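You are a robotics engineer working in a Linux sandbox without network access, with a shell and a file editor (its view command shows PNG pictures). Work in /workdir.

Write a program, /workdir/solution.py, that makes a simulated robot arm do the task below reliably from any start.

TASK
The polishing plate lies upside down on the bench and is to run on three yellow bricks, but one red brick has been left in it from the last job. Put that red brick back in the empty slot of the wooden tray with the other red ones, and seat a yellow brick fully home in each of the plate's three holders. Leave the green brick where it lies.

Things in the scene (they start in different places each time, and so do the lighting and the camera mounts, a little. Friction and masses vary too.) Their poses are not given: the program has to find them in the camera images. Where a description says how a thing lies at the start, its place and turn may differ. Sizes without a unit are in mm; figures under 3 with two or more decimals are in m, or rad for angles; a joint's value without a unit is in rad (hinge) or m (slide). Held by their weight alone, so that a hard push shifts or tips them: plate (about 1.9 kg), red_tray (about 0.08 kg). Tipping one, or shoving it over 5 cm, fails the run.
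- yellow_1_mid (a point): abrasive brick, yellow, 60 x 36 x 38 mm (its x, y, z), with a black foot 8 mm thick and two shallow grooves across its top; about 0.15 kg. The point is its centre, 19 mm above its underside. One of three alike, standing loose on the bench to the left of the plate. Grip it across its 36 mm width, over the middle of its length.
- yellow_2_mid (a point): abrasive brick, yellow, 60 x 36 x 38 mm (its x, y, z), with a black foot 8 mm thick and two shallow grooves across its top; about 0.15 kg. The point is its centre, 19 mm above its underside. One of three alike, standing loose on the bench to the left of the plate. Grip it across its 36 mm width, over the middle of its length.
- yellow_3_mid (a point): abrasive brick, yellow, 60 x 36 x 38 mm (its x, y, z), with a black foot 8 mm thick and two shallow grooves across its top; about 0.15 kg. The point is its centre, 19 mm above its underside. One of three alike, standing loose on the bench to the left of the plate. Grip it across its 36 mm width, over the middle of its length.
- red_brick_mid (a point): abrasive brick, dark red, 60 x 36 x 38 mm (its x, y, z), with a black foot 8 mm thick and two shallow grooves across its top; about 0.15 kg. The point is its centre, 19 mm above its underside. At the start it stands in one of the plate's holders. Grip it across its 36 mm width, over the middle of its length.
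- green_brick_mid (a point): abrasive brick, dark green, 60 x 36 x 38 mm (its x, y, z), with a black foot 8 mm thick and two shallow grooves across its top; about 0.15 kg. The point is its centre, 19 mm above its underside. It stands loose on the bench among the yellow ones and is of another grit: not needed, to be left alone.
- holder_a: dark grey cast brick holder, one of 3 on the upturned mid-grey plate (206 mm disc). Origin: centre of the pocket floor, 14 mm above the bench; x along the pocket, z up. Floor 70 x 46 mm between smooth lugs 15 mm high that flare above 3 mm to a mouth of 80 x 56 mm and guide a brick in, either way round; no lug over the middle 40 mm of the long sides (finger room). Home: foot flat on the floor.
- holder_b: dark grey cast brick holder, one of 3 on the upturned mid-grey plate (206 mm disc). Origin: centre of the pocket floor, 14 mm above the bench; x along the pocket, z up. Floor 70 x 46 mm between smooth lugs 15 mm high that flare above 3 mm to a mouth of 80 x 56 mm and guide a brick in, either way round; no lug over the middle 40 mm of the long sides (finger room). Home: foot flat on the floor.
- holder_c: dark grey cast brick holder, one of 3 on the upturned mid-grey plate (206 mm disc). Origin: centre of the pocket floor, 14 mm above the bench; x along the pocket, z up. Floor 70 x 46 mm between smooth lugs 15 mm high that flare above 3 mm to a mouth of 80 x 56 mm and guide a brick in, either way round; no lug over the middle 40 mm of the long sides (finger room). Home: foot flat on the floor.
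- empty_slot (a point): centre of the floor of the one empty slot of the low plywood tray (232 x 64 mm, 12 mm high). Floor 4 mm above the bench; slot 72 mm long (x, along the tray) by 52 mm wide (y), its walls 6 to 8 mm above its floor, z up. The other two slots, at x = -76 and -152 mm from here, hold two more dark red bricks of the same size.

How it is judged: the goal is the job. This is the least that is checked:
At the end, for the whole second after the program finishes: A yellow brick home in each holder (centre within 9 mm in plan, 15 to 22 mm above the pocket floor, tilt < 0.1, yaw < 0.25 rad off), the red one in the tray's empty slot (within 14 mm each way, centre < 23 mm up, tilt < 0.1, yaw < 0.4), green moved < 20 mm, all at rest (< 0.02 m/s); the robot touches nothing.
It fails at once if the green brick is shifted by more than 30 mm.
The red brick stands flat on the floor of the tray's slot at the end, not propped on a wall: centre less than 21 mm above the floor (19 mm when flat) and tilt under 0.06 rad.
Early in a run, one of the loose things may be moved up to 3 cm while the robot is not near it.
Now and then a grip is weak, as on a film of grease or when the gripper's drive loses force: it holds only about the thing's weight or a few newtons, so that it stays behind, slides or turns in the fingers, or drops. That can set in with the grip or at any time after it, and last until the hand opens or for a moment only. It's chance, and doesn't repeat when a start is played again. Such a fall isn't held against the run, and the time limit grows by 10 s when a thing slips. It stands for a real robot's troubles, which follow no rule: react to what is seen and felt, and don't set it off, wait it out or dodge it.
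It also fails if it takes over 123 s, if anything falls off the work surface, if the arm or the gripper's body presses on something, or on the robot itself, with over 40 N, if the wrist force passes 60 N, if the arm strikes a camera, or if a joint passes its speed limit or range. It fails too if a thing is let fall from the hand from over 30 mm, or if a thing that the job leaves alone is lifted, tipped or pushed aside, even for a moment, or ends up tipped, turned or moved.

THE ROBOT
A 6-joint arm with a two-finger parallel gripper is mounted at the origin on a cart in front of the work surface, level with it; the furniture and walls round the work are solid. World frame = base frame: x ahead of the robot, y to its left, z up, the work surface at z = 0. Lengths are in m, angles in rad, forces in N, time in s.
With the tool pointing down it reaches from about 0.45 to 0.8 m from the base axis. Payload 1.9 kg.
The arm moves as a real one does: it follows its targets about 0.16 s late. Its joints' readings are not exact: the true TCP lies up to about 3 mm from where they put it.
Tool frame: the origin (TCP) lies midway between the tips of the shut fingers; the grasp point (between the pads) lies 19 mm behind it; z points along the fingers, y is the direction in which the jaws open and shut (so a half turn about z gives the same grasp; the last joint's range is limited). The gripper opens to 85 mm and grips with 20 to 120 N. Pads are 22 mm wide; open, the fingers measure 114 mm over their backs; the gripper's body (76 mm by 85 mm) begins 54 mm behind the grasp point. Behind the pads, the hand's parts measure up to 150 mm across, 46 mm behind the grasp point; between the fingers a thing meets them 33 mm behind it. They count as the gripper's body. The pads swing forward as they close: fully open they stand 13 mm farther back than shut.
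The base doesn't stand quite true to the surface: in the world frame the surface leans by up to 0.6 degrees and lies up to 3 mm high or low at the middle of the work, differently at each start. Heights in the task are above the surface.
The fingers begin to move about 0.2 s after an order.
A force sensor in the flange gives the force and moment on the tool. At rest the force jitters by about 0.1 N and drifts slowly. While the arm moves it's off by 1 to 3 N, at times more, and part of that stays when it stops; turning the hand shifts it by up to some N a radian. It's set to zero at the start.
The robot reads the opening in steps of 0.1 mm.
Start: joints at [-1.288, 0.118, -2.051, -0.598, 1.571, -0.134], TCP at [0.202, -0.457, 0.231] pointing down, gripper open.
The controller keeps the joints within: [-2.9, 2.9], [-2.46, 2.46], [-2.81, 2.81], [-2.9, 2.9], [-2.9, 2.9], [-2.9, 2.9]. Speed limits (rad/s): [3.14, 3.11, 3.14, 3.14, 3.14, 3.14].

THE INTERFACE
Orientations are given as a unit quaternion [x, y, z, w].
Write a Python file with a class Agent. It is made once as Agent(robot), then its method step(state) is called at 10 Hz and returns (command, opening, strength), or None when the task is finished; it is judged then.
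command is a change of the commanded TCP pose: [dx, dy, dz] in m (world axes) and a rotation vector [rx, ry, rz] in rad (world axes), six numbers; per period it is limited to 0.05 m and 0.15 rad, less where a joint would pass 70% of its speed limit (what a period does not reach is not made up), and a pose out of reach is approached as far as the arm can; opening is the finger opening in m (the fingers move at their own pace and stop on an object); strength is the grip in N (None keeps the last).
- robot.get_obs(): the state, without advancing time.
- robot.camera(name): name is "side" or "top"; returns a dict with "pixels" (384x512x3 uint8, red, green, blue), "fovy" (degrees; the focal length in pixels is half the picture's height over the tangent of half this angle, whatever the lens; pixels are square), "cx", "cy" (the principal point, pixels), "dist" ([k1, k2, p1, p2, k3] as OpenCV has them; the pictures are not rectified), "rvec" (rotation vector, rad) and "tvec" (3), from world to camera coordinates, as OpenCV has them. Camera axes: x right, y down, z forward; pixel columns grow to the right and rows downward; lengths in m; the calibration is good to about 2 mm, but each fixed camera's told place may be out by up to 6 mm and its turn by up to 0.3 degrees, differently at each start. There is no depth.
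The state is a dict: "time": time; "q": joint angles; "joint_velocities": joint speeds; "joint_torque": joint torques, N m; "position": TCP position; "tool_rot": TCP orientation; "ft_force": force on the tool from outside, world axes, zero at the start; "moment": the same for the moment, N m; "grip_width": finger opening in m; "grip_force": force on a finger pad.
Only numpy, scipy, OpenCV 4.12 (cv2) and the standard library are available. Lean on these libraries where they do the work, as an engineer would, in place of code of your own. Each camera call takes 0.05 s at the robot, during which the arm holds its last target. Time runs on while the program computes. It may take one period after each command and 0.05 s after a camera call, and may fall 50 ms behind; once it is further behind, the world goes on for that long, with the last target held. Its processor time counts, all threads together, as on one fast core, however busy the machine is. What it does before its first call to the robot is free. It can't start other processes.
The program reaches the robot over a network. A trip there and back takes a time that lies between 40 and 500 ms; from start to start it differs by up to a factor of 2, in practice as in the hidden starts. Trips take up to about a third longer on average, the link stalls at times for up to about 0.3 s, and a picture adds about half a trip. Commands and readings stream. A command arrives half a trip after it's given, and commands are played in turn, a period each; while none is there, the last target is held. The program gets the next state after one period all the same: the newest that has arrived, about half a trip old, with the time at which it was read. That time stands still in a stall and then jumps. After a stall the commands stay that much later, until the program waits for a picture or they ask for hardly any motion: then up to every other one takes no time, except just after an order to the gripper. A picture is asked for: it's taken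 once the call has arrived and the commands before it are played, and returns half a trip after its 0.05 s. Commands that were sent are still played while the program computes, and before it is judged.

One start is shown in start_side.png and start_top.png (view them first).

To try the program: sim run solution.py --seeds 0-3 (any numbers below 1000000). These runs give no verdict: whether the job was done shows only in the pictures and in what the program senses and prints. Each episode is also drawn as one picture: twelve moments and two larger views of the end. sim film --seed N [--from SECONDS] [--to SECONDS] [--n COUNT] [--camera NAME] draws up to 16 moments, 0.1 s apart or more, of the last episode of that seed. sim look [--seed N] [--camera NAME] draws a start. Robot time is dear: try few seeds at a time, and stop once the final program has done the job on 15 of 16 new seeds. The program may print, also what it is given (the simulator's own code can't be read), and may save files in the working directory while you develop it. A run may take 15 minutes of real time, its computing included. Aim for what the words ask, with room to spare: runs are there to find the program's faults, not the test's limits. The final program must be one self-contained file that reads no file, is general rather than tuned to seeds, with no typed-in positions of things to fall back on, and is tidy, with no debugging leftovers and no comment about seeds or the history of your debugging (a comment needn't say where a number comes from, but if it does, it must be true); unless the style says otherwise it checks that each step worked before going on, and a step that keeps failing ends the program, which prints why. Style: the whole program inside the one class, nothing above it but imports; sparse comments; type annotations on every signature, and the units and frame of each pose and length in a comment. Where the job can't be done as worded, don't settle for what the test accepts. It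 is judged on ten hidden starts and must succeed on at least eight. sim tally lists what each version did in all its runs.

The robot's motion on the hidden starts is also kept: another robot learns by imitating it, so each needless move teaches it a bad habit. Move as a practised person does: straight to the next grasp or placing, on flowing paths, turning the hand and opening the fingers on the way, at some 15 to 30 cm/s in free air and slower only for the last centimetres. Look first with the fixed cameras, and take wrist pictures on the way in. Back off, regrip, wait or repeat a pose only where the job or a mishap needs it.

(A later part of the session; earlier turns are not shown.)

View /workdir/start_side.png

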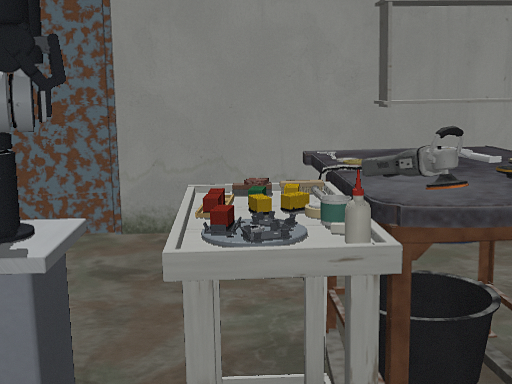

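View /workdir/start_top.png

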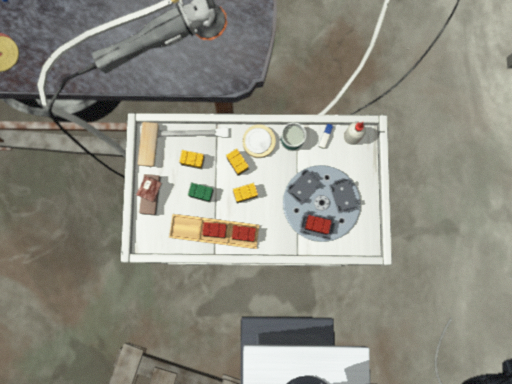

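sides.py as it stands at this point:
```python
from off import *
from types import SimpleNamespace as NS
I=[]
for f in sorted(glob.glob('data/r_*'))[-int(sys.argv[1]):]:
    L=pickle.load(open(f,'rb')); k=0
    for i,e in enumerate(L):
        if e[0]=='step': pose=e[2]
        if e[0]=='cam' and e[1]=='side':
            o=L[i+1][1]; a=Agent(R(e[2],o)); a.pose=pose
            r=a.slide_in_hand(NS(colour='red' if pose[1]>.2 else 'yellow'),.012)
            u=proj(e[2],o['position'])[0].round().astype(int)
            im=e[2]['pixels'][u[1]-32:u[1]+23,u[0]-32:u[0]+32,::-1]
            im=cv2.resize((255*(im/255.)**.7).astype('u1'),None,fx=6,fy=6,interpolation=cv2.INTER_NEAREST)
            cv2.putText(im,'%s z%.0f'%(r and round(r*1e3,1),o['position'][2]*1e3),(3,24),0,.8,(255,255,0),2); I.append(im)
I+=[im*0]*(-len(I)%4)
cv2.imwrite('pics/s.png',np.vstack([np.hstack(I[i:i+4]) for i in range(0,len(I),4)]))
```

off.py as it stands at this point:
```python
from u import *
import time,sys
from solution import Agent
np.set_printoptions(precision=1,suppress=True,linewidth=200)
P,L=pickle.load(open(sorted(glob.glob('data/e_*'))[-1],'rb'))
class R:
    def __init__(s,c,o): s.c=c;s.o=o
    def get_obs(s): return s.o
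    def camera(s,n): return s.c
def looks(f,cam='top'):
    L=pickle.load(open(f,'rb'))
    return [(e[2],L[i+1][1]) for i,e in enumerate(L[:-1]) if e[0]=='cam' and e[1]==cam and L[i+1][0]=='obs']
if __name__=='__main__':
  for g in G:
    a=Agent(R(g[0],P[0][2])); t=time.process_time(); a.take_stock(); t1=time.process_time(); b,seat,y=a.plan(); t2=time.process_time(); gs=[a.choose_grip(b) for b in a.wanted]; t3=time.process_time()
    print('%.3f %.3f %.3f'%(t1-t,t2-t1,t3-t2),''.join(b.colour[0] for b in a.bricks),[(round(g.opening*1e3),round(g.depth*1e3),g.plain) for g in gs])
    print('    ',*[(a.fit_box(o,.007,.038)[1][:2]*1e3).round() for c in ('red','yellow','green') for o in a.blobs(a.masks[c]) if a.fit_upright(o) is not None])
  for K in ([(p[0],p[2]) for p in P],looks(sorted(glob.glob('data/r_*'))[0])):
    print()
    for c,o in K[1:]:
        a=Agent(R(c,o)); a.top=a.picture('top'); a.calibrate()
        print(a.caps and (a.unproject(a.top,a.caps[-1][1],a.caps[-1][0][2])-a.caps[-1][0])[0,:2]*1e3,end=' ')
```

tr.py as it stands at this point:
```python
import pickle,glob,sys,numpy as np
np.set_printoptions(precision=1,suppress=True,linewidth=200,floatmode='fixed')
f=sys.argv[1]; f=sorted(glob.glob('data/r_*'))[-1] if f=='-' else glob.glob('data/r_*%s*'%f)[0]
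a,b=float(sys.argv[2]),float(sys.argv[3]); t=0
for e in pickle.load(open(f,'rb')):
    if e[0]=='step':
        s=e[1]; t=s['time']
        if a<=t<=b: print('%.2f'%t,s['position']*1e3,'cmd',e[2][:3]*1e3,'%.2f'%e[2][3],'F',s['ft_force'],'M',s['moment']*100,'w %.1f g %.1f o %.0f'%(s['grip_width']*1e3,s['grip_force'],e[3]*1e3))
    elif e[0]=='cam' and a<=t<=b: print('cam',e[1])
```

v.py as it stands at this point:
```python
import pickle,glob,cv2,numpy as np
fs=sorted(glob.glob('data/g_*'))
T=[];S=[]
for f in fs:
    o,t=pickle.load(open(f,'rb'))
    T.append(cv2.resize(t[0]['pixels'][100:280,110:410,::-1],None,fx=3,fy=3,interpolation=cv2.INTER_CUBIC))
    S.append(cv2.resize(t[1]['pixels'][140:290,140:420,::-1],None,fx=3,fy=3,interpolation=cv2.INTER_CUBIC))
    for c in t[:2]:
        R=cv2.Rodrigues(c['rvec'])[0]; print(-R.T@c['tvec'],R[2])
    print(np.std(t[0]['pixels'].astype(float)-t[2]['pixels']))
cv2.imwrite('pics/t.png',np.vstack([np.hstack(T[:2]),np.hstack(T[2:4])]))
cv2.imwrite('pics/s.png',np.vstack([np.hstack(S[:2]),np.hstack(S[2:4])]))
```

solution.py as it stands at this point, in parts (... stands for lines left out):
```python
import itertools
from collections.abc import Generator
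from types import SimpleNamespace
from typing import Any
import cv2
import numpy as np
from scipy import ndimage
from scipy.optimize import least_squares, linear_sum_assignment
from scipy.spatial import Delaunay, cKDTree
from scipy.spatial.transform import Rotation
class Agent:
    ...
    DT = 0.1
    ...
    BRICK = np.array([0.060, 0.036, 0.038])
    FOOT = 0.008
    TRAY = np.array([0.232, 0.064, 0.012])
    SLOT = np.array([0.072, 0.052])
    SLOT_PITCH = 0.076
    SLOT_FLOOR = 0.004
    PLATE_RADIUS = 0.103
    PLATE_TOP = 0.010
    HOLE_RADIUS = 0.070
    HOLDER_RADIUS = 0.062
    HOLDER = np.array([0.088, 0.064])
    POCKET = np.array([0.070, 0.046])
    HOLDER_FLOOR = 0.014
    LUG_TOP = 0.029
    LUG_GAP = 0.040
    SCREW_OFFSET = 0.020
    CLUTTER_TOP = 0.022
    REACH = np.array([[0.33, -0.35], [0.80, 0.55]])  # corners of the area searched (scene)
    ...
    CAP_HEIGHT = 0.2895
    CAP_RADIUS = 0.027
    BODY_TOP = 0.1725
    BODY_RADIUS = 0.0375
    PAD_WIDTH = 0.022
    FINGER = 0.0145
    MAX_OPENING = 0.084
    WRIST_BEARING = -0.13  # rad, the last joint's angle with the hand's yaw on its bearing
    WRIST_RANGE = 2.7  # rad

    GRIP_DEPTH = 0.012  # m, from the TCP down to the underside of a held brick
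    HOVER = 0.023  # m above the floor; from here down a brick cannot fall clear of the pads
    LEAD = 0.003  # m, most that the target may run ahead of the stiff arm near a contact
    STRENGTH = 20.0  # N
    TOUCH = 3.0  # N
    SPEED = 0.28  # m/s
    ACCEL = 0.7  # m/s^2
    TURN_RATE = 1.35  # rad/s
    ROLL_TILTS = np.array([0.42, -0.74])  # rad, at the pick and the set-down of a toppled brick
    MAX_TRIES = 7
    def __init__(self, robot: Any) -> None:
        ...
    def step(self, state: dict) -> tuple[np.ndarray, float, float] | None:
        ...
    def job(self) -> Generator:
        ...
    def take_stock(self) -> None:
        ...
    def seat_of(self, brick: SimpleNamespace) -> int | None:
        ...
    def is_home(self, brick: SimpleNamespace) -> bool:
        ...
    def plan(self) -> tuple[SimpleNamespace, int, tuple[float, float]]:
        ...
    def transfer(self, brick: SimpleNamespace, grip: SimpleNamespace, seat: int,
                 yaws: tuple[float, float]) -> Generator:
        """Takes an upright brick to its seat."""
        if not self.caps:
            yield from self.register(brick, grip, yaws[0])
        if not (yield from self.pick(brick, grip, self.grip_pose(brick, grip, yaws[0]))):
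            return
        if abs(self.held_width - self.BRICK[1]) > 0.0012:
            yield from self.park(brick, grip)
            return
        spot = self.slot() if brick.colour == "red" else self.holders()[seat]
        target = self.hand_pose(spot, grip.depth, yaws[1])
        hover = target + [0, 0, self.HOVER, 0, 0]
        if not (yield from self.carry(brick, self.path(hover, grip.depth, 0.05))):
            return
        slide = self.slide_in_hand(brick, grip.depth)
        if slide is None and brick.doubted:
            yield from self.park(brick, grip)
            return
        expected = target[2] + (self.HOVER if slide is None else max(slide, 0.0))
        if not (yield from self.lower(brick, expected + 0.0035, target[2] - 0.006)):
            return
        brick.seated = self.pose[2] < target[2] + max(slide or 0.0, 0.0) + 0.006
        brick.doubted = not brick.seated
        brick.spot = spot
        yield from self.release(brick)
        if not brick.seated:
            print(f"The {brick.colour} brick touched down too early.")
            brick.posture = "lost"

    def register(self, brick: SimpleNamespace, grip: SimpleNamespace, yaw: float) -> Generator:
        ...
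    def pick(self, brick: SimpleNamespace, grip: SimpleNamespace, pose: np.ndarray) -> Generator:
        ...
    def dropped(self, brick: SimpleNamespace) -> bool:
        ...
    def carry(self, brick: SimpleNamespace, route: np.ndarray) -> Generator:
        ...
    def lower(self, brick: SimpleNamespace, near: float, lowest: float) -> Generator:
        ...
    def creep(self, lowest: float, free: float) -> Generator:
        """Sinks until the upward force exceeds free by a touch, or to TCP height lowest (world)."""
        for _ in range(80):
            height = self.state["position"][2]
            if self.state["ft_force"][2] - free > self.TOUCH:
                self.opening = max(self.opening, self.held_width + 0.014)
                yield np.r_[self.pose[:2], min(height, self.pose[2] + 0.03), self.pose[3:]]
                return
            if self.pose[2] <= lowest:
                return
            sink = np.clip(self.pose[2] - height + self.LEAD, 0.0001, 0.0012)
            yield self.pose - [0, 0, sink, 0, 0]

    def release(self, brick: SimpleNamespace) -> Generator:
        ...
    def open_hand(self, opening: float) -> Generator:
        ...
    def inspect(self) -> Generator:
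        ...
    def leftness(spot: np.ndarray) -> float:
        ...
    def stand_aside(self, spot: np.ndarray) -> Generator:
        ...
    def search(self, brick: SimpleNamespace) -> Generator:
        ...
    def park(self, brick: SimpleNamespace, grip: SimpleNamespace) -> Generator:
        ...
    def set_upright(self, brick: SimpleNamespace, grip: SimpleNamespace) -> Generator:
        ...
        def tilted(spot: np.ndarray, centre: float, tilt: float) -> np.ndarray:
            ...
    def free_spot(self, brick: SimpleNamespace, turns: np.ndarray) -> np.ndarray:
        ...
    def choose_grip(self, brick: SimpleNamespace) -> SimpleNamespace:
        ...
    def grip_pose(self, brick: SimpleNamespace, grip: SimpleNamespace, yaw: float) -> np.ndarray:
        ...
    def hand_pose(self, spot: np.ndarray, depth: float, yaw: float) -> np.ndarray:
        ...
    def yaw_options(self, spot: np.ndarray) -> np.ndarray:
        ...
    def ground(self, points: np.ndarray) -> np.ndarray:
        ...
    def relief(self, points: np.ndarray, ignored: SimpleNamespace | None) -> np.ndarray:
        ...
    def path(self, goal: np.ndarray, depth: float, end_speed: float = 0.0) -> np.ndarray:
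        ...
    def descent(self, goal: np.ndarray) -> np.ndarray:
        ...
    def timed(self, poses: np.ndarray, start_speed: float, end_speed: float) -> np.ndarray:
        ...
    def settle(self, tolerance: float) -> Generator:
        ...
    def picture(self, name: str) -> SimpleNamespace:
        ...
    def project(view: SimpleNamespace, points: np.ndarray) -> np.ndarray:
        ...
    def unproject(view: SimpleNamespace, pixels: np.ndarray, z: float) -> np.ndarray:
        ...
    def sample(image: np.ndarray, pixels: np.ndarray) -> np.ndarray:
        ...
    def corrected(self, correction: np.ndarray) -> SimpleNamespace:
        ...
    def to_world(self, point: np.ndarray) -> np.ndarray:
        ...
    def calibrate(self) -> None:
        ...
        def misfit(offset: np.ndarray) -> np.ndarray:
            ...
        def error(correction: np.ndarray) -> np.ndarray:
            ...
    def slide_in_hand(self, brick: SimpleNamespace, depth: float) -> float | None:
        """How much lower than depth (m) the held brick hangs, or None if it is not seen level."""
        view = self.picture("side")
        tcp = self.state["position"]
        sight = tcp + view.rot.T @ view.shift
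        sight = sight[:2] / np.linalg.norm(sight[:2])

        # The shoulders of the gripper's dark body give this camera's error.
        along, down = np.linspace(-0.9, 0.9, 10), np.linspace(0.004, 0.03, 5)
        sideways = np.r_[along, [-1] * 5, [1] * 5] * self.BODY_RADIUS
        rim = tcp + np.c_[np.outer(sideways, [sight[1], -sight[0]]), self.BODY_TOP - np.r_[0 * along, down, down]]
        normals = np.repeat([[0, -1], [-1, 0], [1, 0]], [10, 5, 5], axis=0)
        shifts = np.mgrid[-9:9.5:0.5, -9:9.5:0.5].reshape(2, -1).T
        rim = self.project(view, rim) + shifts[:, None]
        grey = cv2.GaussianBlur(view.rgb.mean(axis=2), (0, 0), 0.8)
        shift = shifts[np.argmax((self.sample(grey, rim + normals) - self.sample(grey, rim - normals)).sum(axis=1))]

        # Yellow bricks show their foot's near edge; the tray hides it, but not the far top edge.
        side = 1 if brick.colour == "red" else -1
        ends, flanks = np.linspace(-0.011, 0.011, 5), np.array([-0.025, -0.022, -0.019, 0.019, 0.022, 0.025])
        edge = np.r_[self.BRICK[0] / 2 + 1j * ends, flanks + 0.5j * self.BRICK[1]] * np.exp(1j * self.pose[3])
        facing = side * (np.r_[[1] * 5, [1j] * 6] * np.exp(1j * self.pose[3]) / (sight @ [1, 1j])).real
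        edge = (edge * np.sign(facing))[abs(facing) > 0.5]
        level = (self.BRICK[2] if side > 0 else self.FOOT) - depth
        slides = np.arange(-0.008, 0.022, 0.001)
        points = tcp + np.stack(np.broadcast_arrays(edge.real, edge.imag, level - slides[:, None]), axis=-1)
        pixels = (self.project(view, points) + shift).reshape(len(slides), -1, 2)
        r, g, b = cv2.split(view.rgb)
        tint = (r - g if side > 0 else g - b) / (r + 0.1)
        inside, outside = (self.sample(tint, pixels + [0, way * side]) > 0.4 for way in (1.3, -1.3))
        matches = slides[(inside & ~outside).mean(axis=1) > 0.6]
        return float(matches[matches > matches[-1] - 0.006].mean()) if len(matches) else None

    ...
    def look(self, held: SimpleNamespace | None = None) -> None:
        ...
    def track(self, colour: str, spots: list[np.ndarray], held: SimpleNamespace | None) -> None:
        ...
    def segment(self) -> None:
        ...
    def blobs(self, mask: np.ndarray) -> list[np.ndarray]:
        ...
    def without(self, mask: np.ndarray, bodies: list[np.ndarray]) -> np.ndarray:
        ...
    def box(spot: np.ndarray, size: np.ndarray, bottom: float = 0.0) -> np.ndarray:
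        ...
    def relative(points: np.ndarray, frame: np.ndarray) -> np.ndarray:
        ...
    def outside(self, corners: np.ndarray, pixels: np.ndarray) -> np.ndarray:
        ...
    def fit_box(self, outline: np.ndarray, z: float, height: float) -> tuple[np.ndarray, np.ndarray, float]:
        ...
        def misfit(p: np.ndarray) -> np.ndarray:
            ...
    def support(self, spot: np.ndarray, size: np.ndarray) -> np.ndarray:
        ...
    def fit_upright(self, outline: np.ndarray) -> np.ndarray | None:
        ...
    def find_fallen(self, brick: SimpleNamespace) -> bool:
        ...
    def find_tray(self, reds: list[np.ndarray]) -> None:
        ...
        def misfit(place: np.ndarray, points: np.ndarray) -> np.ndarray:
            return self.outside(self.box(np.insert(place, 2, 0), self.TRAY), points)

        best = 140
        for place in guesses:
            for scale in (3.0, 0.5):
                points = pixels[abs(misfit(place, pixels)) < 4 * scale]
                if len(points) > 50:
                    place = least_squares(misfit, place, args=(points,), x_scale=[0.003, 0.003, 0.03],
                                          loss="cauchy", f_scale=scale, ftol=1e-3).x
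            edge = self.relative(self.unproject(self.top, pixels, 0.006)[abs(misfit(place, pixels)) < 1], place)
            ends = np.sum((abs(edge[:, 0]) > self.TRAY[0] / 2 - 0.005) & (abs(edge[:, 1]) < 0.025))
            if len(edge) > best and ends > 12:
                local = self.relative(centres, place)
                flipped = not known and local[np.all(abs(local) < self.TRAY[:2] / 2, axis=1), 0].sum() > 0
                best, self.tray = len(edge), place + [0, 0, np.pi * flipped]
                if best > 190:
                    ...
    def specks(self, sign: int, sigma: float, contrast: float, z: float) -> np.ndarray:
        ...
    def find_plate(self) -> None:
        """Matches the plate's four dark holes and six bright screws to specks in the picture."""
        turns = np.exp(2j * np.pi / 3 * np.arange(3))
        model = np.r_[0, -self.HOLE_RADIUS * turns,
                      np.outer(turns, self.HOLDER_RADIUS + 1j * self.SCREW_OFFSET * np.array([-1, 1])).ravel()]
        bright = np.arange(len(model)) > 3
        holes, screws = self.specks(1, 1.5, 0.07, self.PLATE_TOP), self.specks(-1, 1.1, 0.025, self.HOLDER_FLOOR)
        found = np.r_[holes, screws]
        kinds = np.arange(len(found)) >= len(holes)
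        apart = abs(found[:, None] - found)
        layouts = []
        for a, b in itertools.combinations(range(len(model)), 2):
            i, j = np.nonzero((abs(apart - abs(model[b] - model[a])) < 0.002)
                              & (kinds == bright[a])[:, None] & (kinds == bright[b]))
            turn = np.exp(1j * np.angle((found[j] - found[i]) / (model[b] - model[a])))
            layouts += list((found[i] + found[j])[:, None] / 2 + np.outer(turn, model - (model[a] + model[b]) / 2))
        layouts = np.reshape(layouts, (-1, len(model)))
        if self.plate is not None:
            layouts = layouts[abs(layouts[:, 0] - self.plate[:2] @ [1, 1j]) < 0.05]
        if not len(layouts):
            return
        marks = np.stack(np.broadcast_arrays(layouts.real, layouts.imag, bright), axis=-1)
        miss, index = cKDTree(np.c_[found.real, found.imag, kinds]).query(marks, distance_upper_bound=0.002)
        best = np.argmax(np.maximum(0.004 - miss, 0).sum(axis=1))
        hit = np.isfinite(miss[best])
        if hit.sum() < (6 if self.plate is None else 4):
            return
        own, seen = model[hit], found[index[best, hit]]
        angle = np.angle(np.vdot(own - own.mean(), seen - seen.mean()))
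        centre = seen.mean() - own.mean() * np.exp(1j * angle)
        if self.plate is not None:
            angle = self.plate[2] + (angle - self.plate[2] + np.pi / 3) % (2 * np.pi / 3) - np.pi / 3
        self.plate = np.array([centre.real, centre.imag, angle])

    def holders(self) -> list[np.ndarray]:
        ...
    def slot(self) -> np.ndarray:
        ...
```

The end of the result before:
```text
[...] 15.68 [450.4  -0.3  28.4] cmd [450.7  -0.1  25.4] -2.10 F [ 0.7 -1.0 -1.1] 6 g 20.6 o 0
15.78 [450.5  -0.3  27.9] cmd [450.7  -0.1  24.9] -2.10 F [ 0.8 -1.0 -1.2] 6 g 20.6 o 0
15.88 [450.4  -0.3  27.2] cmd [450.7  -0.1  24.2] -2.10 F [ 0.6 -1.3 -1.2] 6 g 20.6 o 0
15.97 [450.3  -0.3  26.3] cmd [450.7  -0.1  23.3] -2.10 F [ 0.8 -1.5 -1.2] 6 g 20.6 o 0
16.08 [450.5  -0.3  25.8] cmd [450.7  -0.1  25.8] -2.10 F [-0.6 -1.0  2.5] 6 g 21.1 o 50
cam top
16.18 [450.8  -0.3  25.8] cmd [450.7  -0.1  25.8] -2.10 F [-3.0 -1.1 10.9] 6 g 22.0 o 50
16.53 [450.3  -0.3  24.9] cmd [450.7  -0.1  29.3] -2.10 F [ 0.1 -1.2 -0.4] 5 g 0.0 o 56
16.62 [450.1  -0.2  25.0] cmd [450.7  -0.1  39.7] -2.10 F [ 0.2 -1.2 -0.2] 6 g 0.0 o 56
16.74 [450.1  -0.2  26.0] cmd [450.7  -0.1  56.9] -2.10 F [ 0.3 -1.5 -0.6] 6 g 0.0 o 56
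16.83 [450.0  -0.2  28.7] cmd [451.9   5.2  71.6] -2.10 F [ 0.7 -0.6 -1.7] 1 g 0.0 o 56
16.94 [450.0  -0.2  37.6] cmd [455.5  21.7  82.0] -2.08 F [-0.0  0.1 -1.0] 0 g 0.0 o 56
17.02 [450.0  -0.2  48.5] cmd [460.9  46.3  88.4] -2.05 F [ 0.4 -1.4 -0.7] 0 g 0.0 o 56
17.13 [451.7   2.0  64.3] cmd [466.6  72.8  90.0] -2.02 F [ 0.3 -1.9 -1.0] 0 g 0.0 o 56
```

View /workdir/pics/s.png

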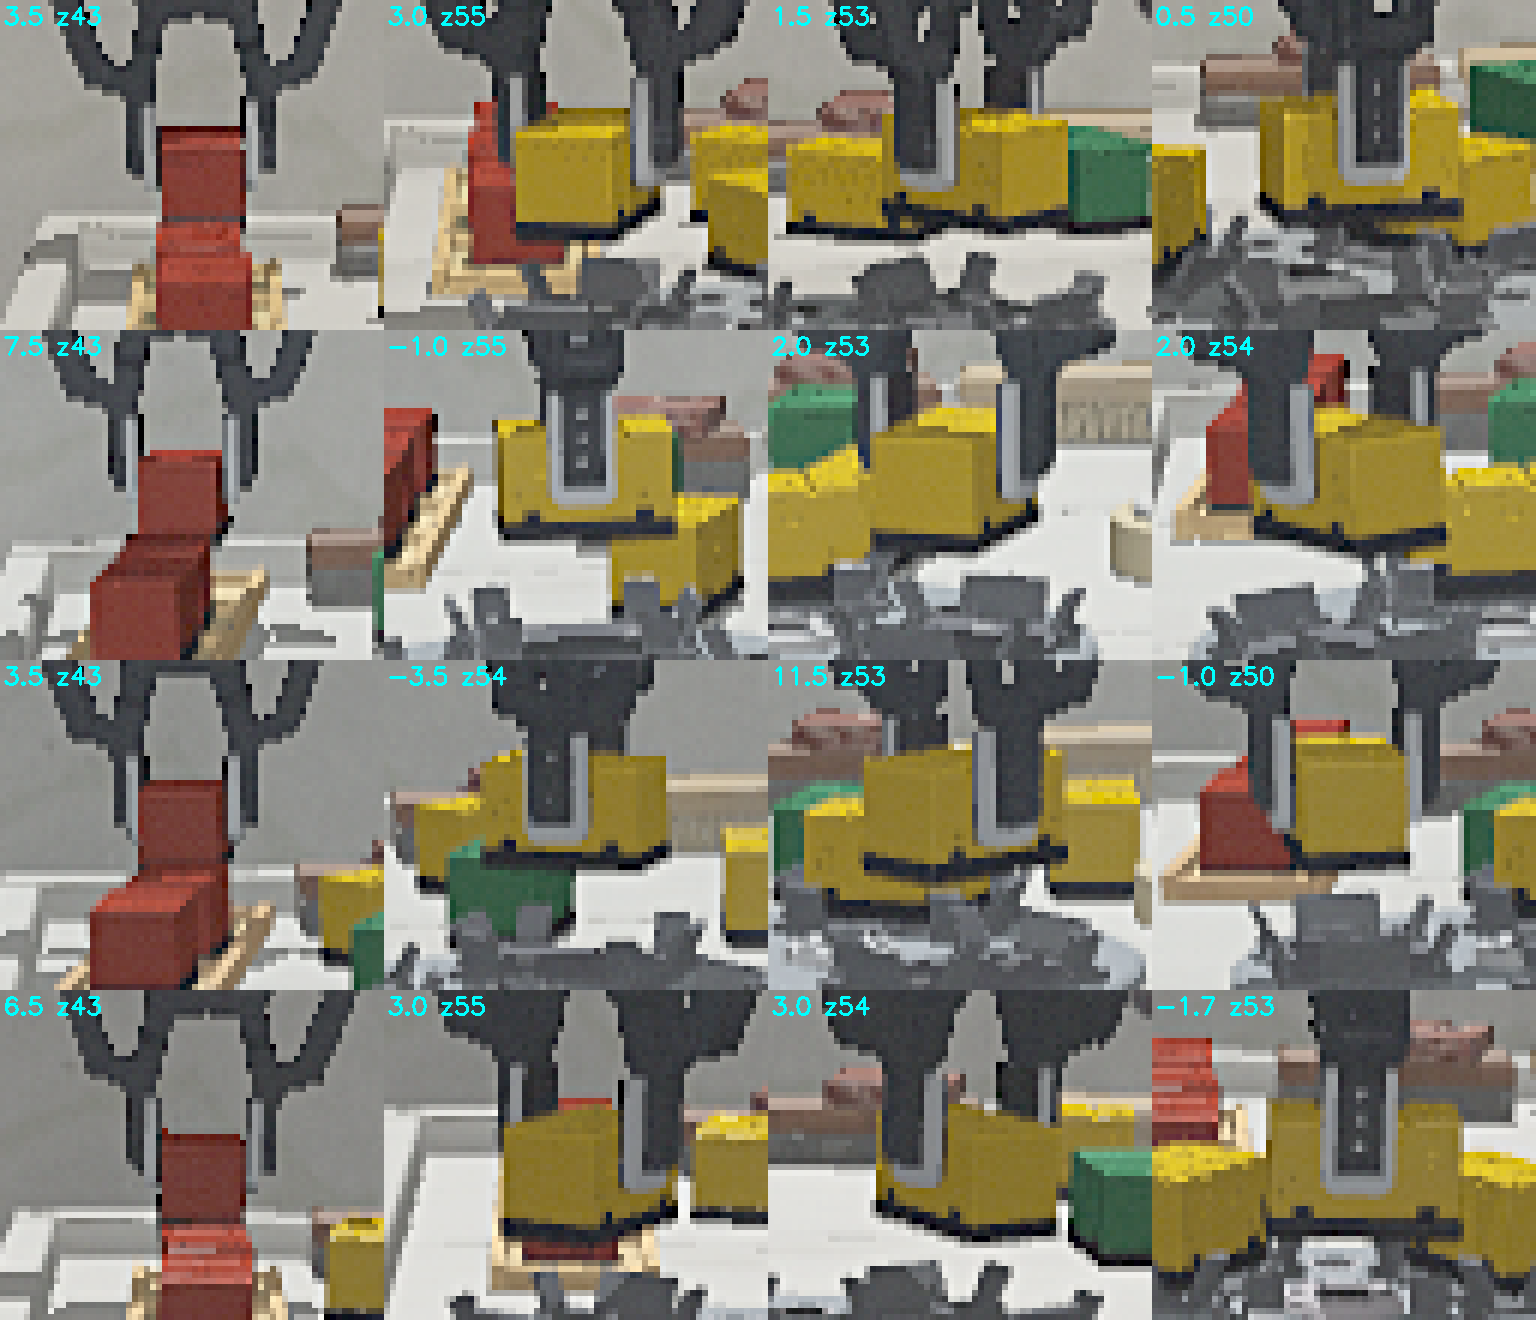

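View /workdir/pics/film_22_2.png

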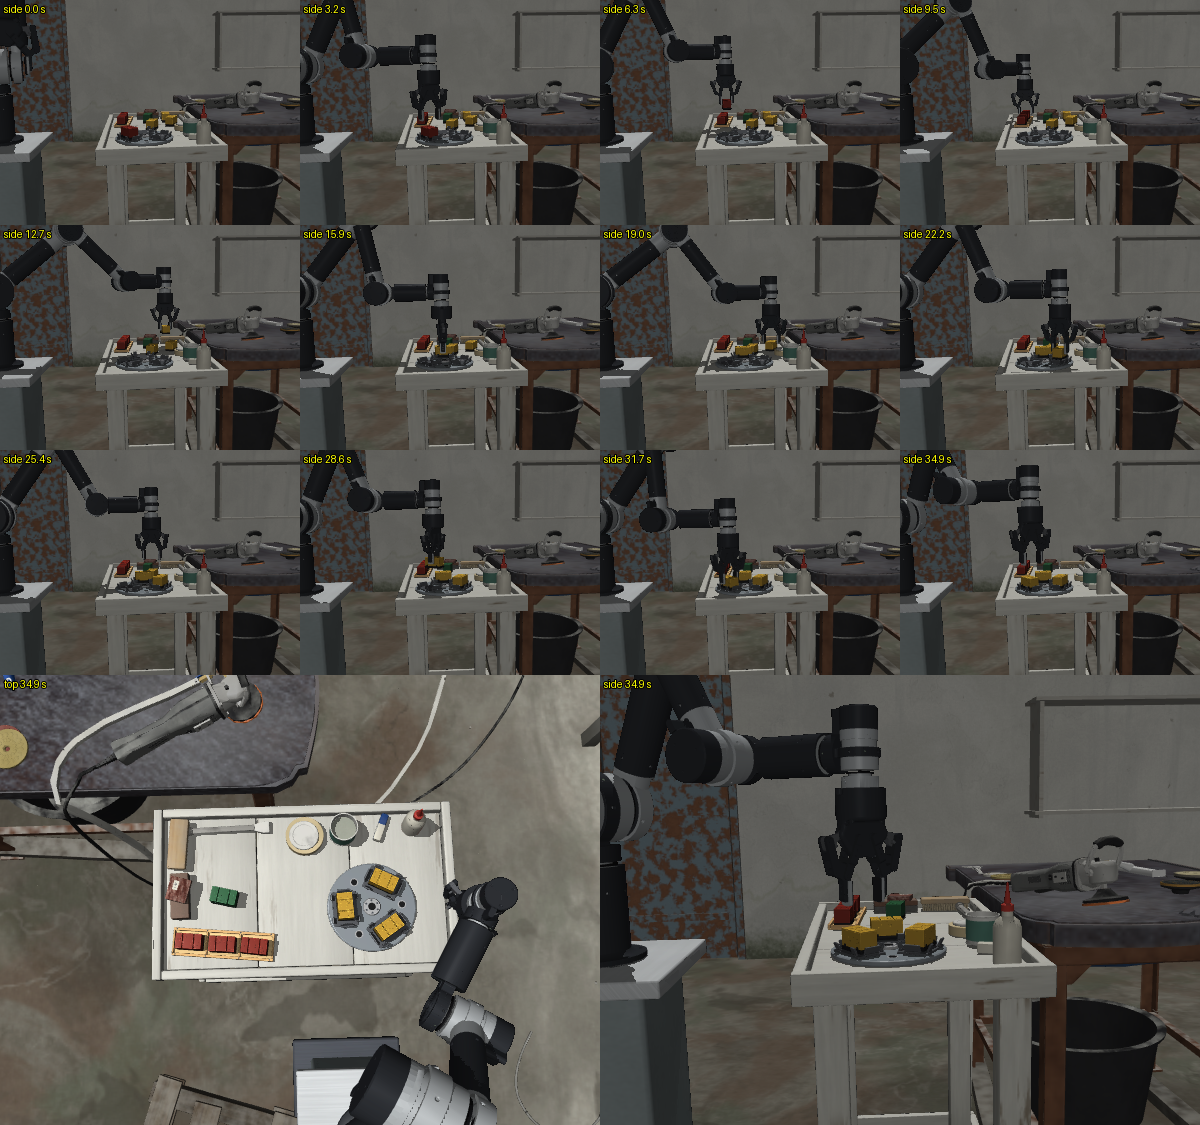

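```bash
cd /workdir; python3 - <<'E'
s=open('solution.py').read()
def rep(a,b):
    global s
    assert s.count(a)==1,a
    s=s.replace(a,b)
rep("matches[matches > matches[-1] - 0.006]","matches[matches < matches[0] + 0.007]")
rep("np.array([-0.025, -0.022, -0.019, 0.019, 0.022, 0.025])","np.array([-0.027, -0.025, -0.023, 0.023, 0.025, 0.027])")
rep('''        expected = target[2] + (self.HOVER if slide is None else max(slide, 0.0))
        if not (yield from self.lower(brick, expected + 0.0035, target[2] - 0.006)):''','''        near = self.HOVER if slide is None else max(0.004, 1.5 * slide - 0.003)
        if not (yield from self.lower(brick, target[2] + near, target[2] - 0.006)):''')
rep("LEAD = 0.003 ","LEAD = 0.0038 ")
rep("0.0001, 0.0012)","0.0001, 0.0014)")
rep('''            layouts = layouts[abs(layouts[:, 0] - self.plate[:2] @ [1, 1j]) < 0.05]
''','''            turn = np.angle((layouts[:, 0] - layouts[:, 1]) ** 3 * np.exp(-3j * self.plate[2])) / 3
            layouts = layouts[(abs(layouts[:, 0] - self.plate[:2] @ [1, 1j]) < 0.04) & (abs(turn) < 0.3)]
''')
rep('''        if hit.sum() < (6 if self.plate is None else 4):
''','''        unmoved = self.plate is not None and abs(layouts[best, 0] - self.plate[:2] @ [1, 1j]) < 0.008
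        if hit.sum() < (4 if unmoved else 5):
''')
rep('''                best, self.tray = len(edge), place + [0, 0, np.pi * flipped]
''','''                best = len(edge)
                if not known or best > 200 or np.linalg.norm(place[:2] - self.tray[:2]) > 0.003:
                    self.tray = place + [0, 0, np.pi * flipped]
''')
rep("if best > 190:","if best > 200:")
open('solution.py','w').write(s)
E
python3 sides.py 4 ; cat > inj.py <<'E'

Dev=Agent
class Agent(Dev):
    # test harness: secretly opens the fingers during chosen carries
    def __init__(s,r):
        super().__init__(r); s.n=0; s.k=0; s.was=False; s.rng=np.random.default_rng(int(abs(s.state['joint_torque'][0])*1e6))
    def step(s,st):
        r=super().step(st)
        if r is None: return r
        h=s.held_width>0
        if h and not s.was: s.n+=1; s.k=0; s.at=s.rng.integers(5,16) if s.n in WHICH else 999
        s.was=h; s.k+=1
        if h and s.at<=s.k<s.at+3:
            if s.k==s.at: print('INJECT',round(st['time'],1))
            return r[0],.040,r[2]
        return r
E
(cat solution.py devtail.py inj.py; echo "WHICH=(1,4)") > dinj.py; sim run dinj.py --seeds 4-7 | grep -v "  look"
```

```text
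seed 4: stopped at 11.50 s: the force at the wrist passed 60 N (11.5 s, 0.41 s of it while the program computed)
  peaks (forces smoothed over 0.04 s; joint_speed as a share of its limit): {'wrist_N': 61.01, 'joint_speed': 0.28}
  printed:
    data/r_1799224399543512493.pkl
    INJECT 5.3
    A red brick slipped out at 6.1 s.
    The red brick lies toppled.
seed 5: ran (73.59 s, 1.49 s of it while the program computed)
  peaks (forces smoothed over 0.04 s; joint_speed as a share of its limit): {'wrist_N': 11.75, 'joint_speed': 0.49}
  printed:
    data/r_1799224399528205281.pkl
    INJECT 5.7
    A red brick slipped out at 6.4 s.
    The red brick lies askew.
      release z 4.8 F 6.8
    The red brick lies toppled.
      release z 6.4 F 4.0
    INJECT 35.4
    A red brick slipped out at 36.2 s.
    The red brick lies toppled.
    A red brick slipped out at 44.5 s.
    The red brick lies askew.
      release z 0.9 F 4.1
    The red brick lies askew.
      release z 0.7 F 6.3
    Stopped: a red brick is not in place after 7 tries.
seed 6: stopped at 25.81 s: the force at the wrist passed 60 N (25.81 s, 0.53 s of it while the program computed)
  peaks (forces smoothed over 0.04 s; joint_speed as a share of its limit): {'wrist_N': 60.18, 'joint_speed': 0.42}
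  printed:
    data/r_1799224399528205301.pkl
    INJECT 6.2
    A red brick slipped out at 7.0 s.
      slide 0.0
      release z 1.8 F 5.4
      slide -2.0
      release z 0.6 F 19.4
    INJECT 24.8
seed 7: ran (12.78 s, 0.43 s of it while the program computed)
  peaks (forces smoothed over 0.04 s; joint_speed as a share of its limit): {'wrist_N': 5.39, 'joint_speed': 0.4}
  printed:
    data/r_1799224399500703000.pkl
    INJECT 5.7
    A red brick slipped out at 6.4 s.
    Stopped: cannot find a red brick again.
seed 4 drawn, picture: /workdir/pics/film_26_4.png
seed 5 drawn, picture: /workdir/pics/film_26_5.png
seed 6 drawn, picture: /workdir/pics/film_26_6.png
seed 7 drawn, picture: /workdir/pics/film_26_7.png
4 run
```

```bash
cd /workdir; cat > tops.py <<'E'
from off import *
I=[]
for arg in sys.argv[1:]:
    n,ts=arg.split(':'); K=looks(glob.glob('data/r_*%s*'%n)[0]); a,b=map(float,ts.split('-'))
    for c,o in K:
        if a<=o['time']<=b:
            u=proj(c,[.55,.15,0])[0].astype(int)
            im=cv2.resize(c['pixels'][u[1]-80:u[1]+70,u[0]-125:u[0]+125,::-1],None,fx=2.6,fy=2.6,interpolation=cv2.INTER_CUBIC)
            cv2.putText(im,'%s %.1f'%(n,o['time']),(3,24),0,.8,(255,0,0),2); I.append(im)
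I+=[im*0]*(-len(I)%3)
cv2.imwrite('pics/t.png',np.vstack([np.hstack(I[i:i+3]) for i in range(0,len(I),3)]))
E
python3 tops.py 512493:7.5-12 703000:7.5-13 205281:7.5-74; python3 tr.py 512493 10.2 12| cut -c1-140;  python3 tr.py 205301 24.3 26
```

View /workdir/pics/t.png

View /workdir/pics/film_26_4.png

View /workdir/pics/film_26_6.png

```text
10.22 [465.0 -34.0 106.5] cmd [436.6  34.2  86.7] -1.37 F [0.4 0.9 0.9] M [ 0.3 -0.7 -1.0] w 79.7 g 0.0 o 80
10.32 [459.8 -20.6 102.4] cmd [428.3  54.4  79.3] -1.34 F [ 0.1 -0.0 -1.1] M [ 4.4 -1.0 -0.4] w 80.0 g 0.0 o 80
10.40 [454.0  -6.2  98.0] cmd [421.1  71.7  70.7] -1.32 F [-0.5  1.6  0.0] M [ 7.6  1.2 -0.1] w 80.0 g 0.0 o 80
10.49 [446.7  11.7  92.6] cmd [416.6  82.8  61.1] -1.31 F [-1.0  0.1 -0.4] M [14.2  2.5 -0.9] w 80.0 g 0.0 o 80
```

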